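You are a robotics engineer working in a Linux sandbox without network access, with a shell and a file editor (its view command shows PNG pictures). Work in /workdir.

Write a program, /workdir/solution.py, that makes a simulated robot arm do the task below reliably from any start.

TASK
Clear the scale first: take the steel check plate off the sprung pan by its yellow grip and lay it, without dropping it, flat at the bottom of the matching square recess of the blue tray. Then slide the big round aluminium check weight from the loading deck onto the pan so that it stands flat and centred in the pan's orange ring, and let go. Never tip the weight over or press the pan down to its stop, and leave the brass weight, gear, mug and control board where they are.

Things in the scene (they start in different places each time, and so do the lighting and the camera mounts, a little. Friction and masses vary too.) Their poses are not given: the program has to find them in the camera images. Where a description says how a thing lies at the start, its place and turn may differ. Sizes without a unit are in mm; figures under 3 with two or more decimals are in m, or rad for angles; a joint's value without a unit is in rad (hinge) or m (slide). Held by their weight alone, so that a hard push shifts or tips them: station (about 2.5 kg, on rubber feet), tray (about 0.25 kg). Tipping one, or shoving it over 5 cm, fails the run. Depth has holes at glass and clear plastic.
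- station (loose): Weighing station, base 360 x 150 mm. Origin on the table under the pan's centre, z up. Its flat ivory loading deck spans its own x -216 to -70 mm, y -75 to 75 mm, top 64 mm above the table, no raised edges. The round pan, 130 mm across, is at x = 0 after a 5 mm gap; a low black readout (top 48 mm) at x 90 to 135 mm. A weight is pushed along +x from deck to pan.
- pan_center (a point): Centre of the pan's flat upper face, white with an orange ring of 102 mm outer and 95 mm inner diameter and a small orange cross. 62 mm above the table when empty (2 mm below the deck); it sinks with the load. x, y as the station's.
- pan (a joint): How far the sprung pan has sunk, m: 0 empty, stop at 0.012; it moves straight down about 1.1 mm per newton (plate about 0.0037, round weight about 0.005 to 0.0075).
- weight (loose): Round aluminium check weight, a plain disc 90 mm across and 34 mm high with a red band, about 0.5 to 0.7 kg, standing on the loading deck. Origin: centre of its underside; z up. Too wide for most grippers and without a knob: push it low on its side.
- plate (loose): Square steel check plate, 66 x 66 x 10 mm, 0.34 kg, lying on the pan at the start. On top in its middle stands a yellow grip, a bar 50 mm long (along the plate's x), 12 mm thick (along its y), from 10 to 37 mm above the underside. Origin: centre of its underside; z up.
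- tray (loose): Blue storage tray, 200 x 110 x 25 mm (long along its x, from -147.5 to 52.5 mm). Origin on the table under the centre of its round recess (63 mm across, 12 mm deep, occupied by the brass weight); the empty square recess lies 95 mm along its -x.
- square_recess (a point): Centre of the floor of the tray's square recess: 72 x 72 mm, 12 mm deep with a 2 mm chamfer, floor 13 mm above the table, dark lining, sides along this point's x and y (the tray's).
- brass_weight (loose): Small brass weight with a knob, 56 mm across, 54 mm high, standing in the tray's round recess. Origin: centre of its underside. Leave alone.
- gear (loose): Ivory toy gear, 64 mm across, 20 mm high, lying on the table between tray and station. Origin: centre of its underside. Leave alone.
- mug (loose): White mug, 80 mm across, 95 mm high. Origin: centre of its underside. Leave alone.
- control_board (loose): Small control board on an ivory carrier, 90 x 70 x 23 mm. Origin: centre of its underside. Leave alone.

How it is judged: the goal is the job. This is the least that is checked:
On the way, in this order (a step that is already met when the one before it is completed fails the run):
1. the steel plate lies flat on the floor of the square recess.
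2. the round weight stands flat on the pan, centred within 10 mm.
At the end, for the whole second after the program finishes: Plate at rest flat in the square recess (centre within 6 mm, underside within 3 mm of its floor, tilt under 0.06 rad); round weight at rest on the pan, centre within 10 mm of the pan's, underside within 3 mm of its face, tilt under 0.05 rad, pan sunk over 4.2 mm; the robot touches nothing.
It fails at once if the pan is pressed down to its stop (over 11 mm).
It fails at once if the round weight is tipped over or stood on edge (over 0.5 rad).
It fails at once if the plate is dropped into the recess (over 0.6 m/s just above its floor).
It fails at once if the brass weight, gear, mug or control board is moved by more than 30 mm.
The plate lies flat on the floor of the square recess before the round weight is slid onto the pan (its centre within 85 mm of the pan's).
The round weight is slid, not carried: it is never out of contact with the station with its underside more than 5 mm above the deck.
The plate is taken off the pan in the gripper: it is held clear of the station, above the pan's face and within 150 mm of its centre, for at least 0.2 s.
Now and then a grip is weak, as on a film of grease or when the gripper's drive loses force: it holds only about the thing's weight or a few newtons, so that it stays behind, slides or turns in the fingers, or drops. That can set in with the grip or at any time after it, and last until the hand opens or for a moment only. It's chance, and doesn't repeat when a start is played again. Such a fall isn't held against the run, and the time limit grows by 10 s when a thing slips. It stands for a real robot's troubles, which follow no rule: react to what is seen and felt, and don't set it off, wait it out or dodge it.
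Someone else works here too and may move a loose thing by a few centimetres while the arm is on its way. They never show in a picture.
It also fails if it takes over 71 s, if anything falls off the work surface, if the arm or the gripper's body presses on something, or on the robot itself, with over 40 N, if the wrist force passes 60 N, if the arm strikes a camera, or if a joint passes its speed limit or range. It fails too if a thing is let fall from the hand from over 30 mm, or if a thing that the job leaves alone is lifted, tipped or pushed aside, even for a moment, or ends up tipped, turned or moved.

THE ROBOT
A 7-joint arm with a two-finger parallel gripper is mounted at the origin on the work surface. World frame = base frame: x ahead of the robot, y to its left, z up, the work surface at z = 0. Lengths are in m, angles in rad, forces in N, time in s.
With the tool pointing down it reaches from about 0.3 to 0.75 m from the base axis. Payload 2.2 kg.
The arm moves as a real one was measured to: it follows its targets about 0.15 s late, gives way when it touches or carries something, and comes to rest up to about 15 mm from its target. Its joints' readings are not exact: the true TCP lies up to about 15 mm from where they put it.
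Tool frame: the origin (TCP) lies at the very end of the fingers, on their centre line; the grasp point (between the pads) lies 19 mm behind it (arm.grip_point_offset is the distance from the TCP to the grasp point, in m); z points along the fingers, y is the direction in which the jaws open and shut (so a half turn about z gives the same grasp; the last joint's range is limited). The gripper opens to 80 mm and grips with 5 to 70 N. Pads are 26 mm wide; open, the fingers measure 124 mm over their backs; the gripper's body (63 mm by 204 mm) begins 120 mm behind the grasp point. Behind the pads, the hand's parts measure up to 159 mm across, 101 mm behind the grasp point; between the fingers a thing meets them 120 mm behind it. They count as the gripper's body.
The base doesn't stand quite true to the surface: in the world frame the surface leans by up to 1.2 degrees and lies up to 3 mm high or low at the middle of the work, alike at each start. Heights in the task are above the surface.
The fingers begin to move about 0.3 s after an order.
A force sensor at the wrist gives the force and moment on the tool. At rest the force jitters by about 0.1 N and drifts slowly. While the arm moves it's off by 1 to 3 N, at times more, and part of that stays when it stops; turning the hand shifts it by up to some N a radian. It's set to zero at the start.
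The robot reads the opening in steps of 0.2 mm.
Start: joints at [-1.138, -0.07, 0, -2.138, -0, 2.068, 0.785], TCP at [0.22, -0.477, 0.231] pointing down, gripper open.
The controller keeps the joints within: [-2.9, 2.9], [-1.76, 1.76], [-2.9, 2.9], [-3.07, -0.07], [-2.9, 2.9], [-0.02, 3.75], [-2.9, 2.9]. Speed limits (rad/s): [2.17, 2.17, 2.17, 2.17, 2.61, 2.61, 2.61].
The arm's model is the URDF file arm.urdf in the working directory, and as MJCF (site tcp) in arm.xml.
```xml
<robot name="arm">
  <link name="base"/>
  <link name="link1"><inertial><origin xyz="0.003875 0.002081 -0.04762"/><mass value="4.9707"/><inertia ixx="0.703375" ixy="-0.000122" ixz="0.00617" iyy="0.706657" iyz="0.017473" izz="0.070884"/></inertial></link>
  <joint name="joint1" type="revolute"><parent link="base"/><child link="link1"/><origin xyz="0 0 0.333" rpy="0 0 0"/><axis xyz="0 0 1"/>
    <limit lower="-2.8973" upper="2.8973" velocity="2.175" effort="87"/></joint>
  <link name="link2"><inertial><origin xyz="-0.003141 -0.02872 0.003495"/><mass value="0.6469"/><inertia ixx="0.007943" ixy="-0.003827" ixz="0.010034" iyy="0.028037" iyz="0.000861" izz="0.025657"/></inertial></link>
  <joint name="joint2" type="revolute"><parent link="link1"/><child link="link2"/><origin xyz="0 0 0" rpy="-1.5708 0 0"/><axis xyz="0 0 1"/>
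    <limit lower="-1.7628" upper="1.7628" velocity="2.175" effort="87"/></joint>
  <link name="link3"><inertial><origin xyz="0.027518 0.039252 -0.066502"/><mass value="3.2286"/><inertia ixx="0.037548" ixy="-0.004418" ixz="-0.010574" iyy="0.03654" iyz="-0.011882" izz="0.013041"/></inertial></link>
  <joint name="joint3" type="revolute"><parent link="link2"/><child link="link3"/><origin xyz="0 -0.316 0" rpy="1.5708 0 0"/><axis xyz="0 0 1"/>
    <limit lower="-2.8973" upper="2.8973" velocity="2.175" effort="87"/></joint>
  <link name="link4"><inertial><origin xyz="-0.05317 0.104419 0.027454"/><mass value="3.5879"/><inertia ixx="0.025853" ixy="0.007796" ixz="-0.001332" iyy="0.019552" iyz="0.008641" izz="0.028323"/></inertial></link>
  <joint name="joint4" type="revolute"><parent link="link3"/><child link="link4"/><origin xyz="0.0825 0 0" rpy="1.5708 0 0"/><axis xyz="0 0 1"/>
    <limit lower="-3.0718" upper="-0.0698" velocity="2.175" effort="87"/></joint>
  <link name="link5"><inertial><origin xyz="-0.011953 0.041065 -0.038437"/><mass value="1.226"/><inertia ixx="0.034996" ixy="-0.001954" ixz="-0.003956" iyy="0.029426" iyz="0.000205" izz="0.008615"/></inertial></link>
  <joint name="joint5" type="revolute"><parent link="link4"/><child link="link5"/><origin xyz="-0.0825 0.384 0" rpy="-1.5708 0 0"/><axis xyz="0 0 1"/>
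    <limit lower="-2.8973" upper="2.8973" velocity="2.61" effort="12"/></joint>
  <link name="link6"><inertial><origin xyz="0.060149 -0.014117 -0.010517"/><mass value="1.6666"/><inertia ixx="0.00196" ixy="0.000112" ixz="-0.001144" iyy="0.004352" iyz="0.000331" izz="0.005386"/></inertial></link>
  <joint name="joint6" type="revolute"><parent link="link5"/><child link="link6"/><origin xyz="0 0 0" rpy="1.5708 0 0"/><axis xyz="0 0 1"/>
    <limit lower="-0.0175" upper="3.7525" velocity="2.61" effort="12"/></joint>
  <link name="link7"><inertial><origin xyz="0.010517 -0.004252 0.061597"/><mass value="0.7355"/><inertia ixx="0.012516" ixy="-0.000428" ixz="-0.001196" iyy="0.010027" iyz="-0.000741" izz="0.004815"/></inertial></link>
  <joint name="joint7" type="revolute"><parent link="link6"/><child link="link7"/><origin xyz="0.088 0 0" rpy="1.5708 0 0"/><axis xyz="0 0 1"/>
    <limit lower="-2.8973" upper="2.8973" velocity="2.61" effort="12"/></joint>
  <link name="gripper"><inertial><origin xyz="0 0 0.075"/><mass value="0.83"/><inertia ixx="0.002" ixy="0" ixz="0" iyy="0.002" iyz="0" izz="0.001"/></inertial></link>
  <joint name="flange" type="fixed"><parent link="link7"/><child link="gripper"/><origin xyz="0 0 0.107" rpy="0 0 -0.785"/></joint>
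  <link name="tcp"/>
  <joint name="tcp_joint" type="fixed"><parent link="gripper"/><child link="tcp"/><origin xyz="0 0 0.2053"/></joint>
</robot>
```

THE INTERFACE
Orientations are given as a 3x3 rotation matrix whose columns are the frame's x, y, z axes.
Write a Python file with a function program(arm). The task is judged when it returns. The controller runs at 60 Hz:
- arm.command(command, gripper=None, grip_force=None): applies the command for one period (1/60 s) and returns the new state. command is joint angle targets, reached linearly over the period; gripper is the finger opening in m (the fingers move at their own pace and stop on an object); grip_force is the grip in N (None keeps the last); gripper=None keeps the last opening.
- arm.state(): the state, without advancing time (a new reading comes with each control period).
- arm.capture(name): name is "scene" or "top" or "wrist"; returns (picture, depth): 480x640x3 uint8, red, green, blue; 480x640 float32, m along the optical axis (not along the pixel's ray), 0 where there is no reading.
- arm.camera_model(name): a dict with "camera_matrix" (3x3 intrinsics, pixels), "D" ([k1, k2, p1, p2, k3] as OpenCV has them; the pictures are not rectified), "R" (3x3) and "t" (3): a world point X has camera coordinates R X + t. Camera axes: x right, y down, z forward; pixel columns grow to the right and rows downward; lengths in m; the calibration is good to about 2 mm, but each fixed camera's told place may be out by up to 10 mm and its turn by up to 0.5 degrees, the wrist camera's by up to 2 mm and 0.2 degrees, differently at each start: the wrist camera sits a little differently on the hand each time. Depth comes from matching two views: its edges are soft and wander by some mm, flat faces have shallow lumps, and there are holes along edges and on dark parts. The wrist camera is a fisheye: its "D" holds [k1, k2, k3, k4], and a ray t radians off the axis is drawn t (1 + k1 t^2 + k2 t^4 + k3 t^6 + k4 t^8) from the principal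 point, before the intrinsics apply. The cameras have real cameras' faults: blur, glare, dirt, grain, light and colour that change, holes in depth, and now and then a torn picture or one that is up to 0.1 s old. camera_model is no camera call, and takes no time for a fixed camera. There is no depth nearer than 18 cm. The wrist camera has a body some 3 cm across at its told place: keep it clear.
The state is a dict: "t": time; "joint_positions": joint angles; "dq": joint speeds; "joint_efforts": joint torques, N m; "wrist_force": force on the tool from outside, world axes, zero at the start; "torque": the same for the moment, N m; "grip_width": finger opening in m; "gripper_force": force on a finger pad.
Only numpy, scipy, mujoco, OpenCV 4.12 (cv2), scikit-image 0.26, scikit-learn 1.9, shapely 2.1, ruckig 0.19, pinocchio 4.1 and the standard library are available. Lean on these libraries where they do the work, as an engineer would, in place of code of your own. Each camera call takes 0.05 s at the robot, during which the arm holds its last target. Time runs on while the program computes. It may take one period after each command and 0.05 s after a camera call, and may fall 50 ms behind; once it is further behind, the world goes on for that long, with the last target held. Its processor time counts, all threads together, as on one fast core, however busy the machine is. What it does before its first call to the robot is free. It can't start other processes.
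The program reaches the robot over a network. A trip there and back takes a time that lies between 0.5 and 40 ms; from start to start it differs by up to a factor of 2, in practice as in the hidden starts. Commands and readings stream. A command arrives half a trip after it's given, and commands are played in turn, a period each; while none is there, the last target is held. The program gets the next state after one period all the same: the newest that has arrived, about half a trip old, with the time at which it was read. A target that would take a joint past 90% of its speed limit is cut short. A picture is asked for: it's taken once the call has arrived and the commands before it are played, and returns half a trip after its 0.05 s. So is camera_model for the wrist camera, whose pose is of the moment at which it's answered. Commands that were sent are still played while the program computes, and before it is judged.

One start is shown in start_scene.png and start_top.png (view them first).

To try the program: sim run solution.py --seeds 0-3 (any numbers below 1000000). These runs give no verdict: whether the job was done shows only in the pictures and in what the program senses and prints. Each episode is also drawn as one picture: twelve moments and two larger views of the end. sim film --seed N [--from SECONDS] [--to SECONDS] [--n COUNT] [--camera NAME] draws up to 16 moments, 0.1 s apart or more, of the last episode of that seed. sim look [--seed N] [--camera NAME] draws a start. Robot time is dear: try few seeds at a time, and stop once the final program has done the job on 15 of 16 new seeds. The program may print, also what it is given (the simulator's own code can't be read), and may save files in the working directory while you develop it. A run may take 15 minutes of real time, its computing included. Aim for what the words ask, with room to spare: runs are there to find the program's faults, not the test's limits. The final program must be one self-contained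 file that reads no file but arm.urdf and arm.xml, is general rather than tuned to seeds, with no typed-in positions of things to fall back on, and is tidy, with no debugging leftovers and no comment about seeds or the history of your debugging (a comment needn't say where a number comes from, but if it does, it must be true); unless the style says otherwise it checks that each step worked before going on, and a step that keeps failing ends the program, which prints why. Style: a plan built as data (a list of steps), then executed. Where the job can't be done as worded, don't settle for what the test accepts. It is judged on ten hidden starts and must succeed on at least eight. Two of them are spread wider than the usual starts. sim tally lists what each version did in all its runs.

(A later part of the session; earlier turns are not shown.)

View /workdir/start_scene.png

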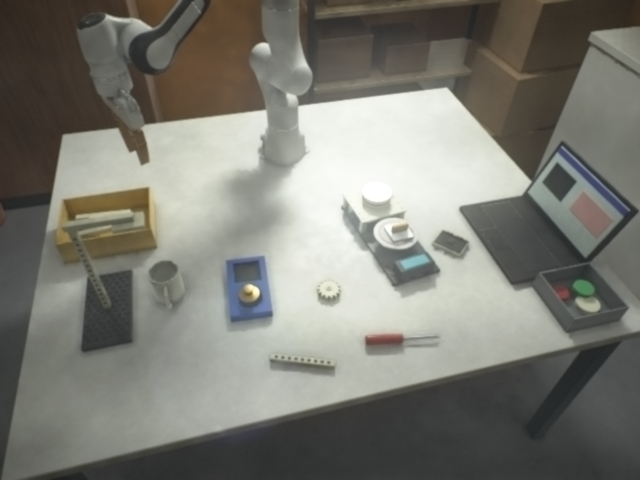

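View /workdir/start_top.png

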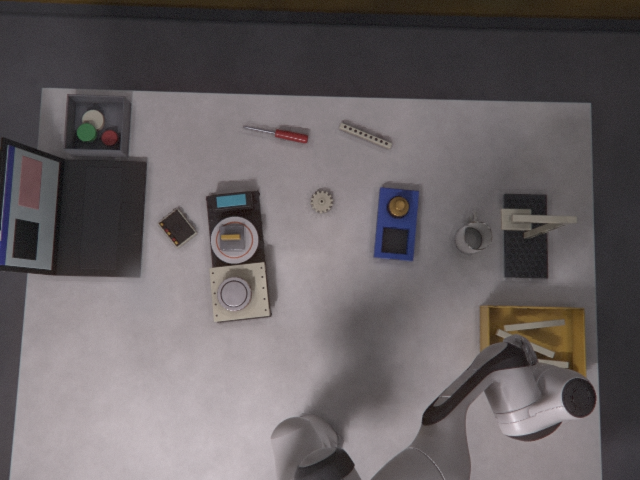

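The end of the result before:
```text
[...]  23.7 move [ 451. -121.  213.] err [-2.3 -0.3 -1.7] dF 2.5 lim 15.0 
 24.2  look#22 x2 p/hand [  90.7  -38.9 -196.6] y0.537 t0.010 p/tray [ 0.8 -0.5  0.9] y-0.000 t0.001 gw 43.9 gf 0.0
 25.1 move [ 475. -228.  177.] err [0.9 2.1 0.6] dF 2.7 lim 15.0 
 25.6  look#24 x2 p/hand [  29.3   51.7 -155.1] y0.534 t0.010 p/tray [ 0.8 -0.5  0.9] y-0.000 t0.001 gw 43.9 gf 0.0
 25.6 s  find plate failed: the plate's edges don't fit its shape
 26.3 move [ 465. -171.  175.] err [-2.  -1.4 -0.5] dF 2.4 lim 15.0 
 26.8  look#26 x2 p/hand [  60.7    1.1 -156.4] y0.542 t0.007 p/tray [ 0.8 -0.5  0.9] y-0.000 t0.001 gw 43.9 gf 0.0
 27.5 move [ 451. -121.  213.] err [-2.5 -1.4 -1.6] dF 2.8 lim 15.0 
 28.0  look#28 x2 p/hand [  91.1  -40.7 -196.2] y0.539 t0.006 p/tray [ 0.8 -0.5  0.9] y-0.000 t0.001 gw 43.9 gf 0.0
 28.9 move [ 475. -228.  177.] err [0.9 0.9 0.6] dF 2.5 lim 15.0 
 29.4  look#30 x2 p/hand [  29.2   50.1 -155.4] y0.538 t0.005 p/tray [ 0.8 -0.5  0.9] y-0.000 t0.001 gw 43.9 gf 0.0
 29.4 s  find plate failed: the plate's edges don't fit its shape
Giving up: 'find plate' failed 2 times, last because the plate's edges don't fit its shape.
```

```bash
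cd /workdir; cat > dev/lib.py <<'E'
exec(open('solution.py').read())
import pickle,glob,sys
np.set_printoptions(precision=2,suppress=True,linewidth=220)
M=mujoco.MjModel.from_xml_path('arm.xml'); X=mujoco.MjData(M)
def fk(q):
    X.qpos[:]=q; mujoco.mj_kinematics(M,X); return pose(X.site_xpos[0],X.site_xmat[0].reshape(3,3))
def plot(curves,name,t=None):
    im=np.full((150*len(curves),1900,3),255,np.uint8)
    xs=np.linspace(0,1900,len(curves[0][0])) if t is None else (t-t[0])/(t[-1]-t[0])*1900
    if t is not None:
        for s in range(int(t[0])+1,int(t[-1])+1):
            x=int((s-t[0])/(t[-1]-t[0])*1900);cv2.line(im,(x,0),(x,9999),(220,220,220));cv2.putText(im,str(s),(x,12),0,.4,(0,0,0))
    for i,cs in enumerate(curves):
        s=max(abs(c).max() for c in cs);cv2.line(im,(0,150*i+75),(1900,150*i+75),(200,200,200));cv2.putText(im,'%.3f'%s,(0,150*i+30),0,.6,(0,0,0))
        for c,col in zip(cs,[(255,0,0),(0,0,255),(0,150,0),(0,0,0)]): cv2.polylines(im,[np.c_[xs,150*i+75-70*c/s].astype(np.int32)],False,col)
    cv2.imwrite(name,im)
def trk(log,a,b):
    t=np.array([l[1]['t'] for l in log]);k=(t>a)&(t<b)
    qr=np.array([l[0] for l in log]);q=np.array([l[1]['joint_positions'] for l in log]);qr=np.roll(qr,4,0)
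    e=np.array([fk(x)[:3,3]-fk(y)[:3,3] for x,y in zip(q[k],qr[k])])*1e3;v=np.gradient(np.array([fk(y)[:3,3] for y in qr[k]]),axis=0)*60
    F=np.array([l[1]['wrist_force'] for l in log])[k];eq=np.clip((q-qr)[k]*1e3,-10,10)
    g=np.array([[l[1]['grip_width']*1e3,l[1]['gripper_force']] for l in log])[k]
    plot([list(np.clip(e,-5,5).T),list(np.clip(v,-.1,.1).T),list(eq.T[[0,2,4,6]]),list(eq.T[[1,3,5]]),list(F.T),list(g.T)],'dev/a.png',t[k])
E
python3 - <<'E'
exec(open('dev/lib.py').read())
log,shots=pickle.load(open('dev/runs/r214432031.pkl','rb'))
trk(log,2,17)
ims=[cv2.resize(shots[i][2][130:370,170:490],None,fx=2,fy=2,interpolation=cv2.INTER_CUBIC) for i in (3,4,8,9,10,5)]
cv2.imwrite('dev/b.png',np.vstack([np.hstack(ims[:3]),np.hstack(ims[3:])])[...,::-1])
E
```

View /workdir/dev/a.png

View /workdir/dev/b.png

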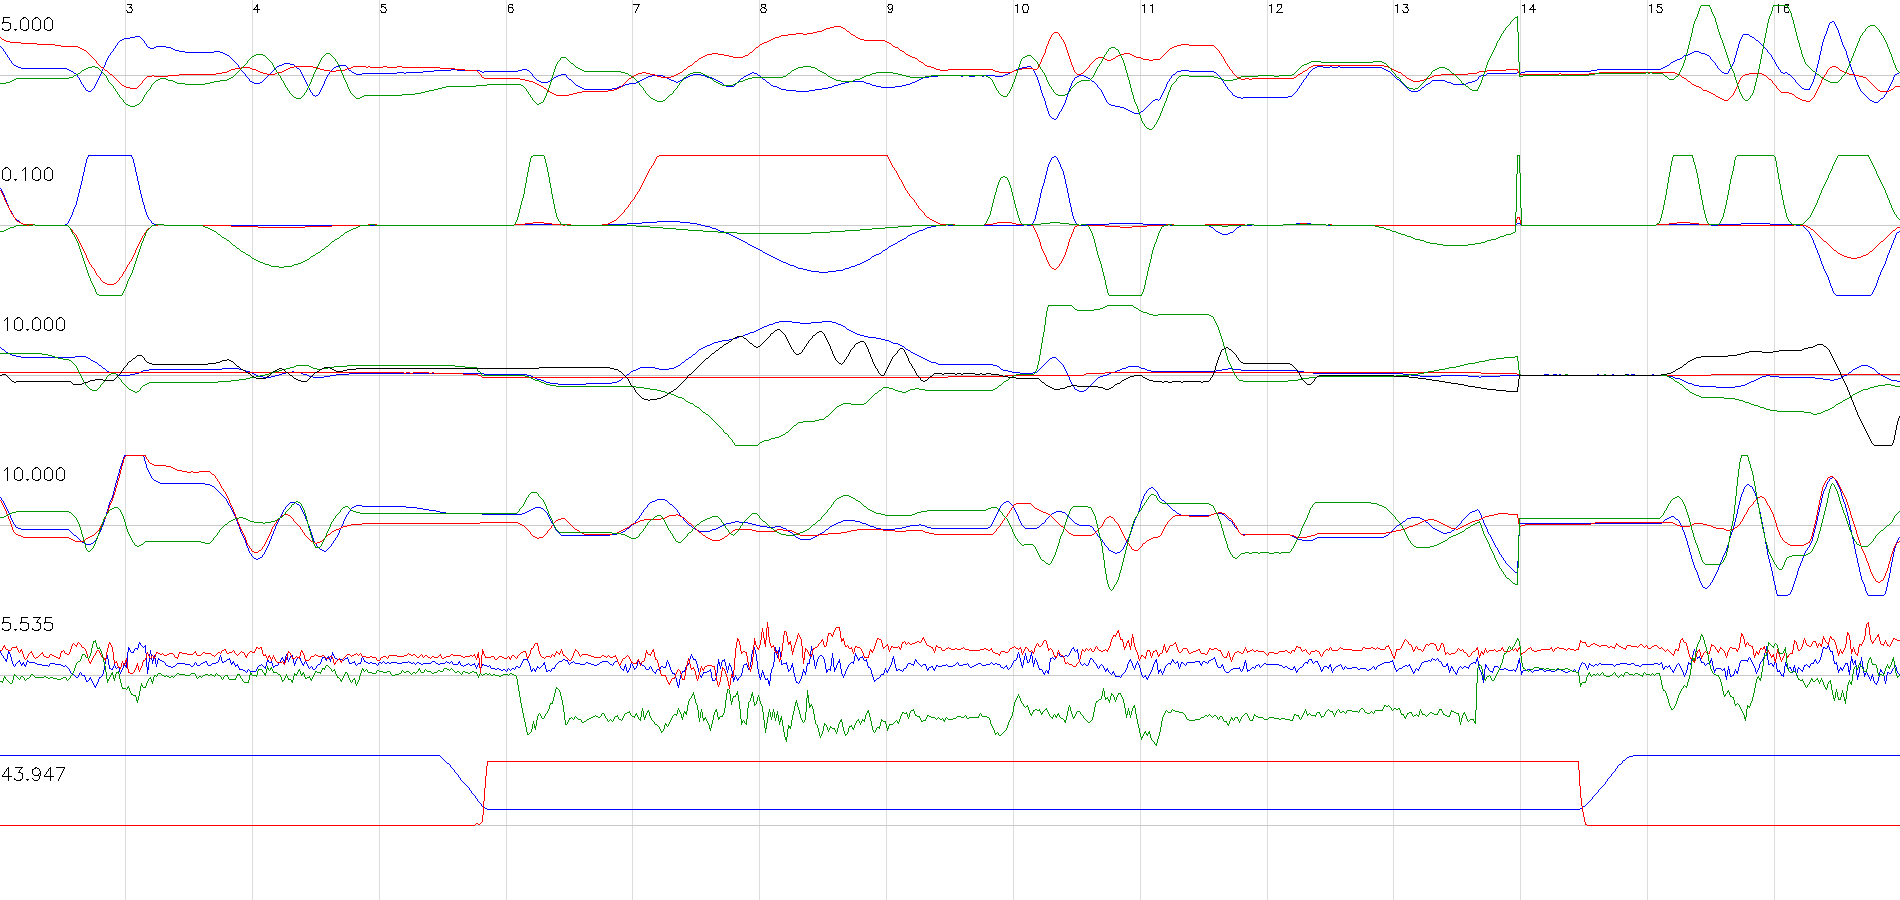

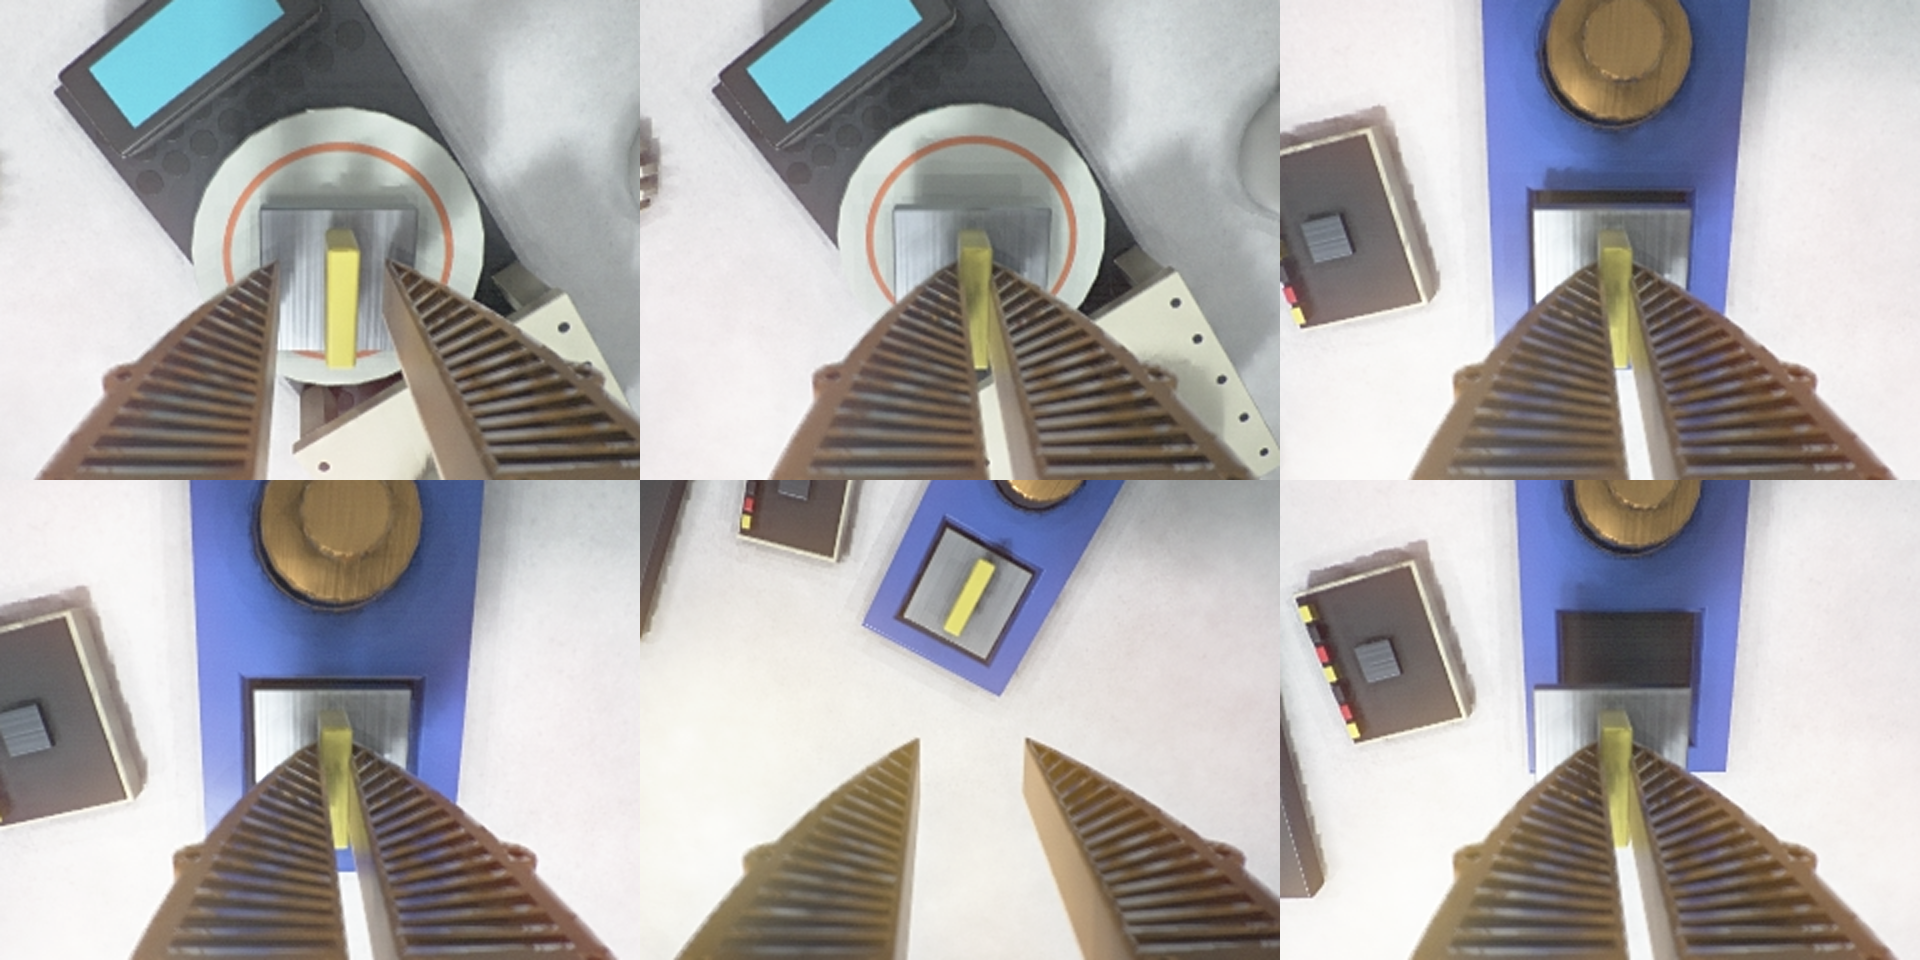

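```bash
cd /workdir; cat > dev/fit.py <<'E'
exec(open('dev/lib.py').read())
from multiprocessing import Pool
log,shots=pickle.load(open('dev/runs/r214432031.pkl','rb'))
class Rep:
    def __init__(s):s.i=0;s.c=[]
    def state(s):return log[0][1]
    def camera_model(s,n):return dict(R=np.eye(3),t=np.zeros(3))
    def command(s,c,*a):s.c.append(c);s.i+=1;return log[s.i-1][1]
a=Rep();r=Robot(a)
log=[l for l in log if l[1]['t']<13.5]
for j,_ in log:r.track(j)
qc=np.array(a.c);t=np.array([l[1]['t'] for l in log]);q=np.array([l[1]['joint_positions'] for l in log]);tau=np.array([l[1]['joint_efforts'] for l in log])
P=np.array([fk(x)[:3,3] for x in q])
def simulate(x):
    m=mujoco.MjModel.from_xml_path('arm.xml');m.opt.timestep=1/480;m.opt.gravity[:]=0;m.opt.integrator=mujoco.mjtIntegrator.mjINT_IMPLICITFAST
    m.dof_solimp[:,:2]=[.999,.9999];m.dof_solref[:,0]=.005
    Kq=np.diag(Robot.JOINT_SPRING)*x[0];Kx=np.diag(Robot.FLANGE_SPRING)*x[1];Dx=np.diag(Robot.FLANGE_DAMPER)*x[3]
    m.dof_damping[:]=np.diag(Robot.JOINT_DAMPER)*x[2];m.dof_armature[:]*=x[6];m.dof_frictionloss[:]=abs(x[7:14]);bias=x[14:21]-1
    d=mujoco.MjData(m);d.qpos[:]=q[0];J=np.zeros((6,7));ts=np.arange(t[0],t[-1],1/480)
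    tt=np.c_[t-1/60,t].ravel();qq=np.stack([np.r_[qc[:1],qc[:-1]],qc],1).reshape(-1,7);tt=np.maximum.accumulate(tt)
    C=np.array([np.interp(ts-x[4]*.01,tt,qq[:,j]) for j in range(7)]).T;out=[];f=C[0].copy()
    for c,T in zip(C,ts):
        f+=(c-f)*(1-np.exp(-1/480/abs(x[5]*.01)))
        mujoco.mj_step1(m,d);mujoco.mj_jacBody(m,d,J[:3],J[3:],r.flange);e=f-d.qpos
        d.qfrc_applied[:]=Kq*e+J.T@(Kx*(J@e)-Dx*(J@d.qvel))+bias-(3.3*J[2] if T>6.12 else 0);out.append(d.qpos.copy());mujoco.mj_step2(m,d)
    out=np.array(out);return np.array([np.interp(t,ts,out[:,j]) for j in range(7)]).T
def res(x):
    s=simulate(x);return np.r_[(s-q).ravel(),3*(np.array([fk(y)[:3,3] for y in s])-P).ravel()]*1e3
x0=np.r_[1,1,1,1,4,2,1,Robot.FRICTION,np.ones(7)]
with Pool(4) as p:
    def jac(x):
        R=p.map(res,[x]+[x+.02*e for e in np.eye(21)]);return (np.array(R[1:])-R[0]).T/.02
    print(res(x0).std());o=least_squares(res,x0,jac,max_nfev=15);print(o.x,o.fun.std())
E
OMP_NUM_THREADS=1 python3 dev/fit.py
```

```text
4.3378599190152345
[0.96 0.99 0.96 0.98 4.56 2.16 1.06 0.92 1.67 0.77 0.68 0.88 0.84 0.37 0.81 2.16 0.96 0.23 0.99 0.8  1.01] 0.742514134624943
```

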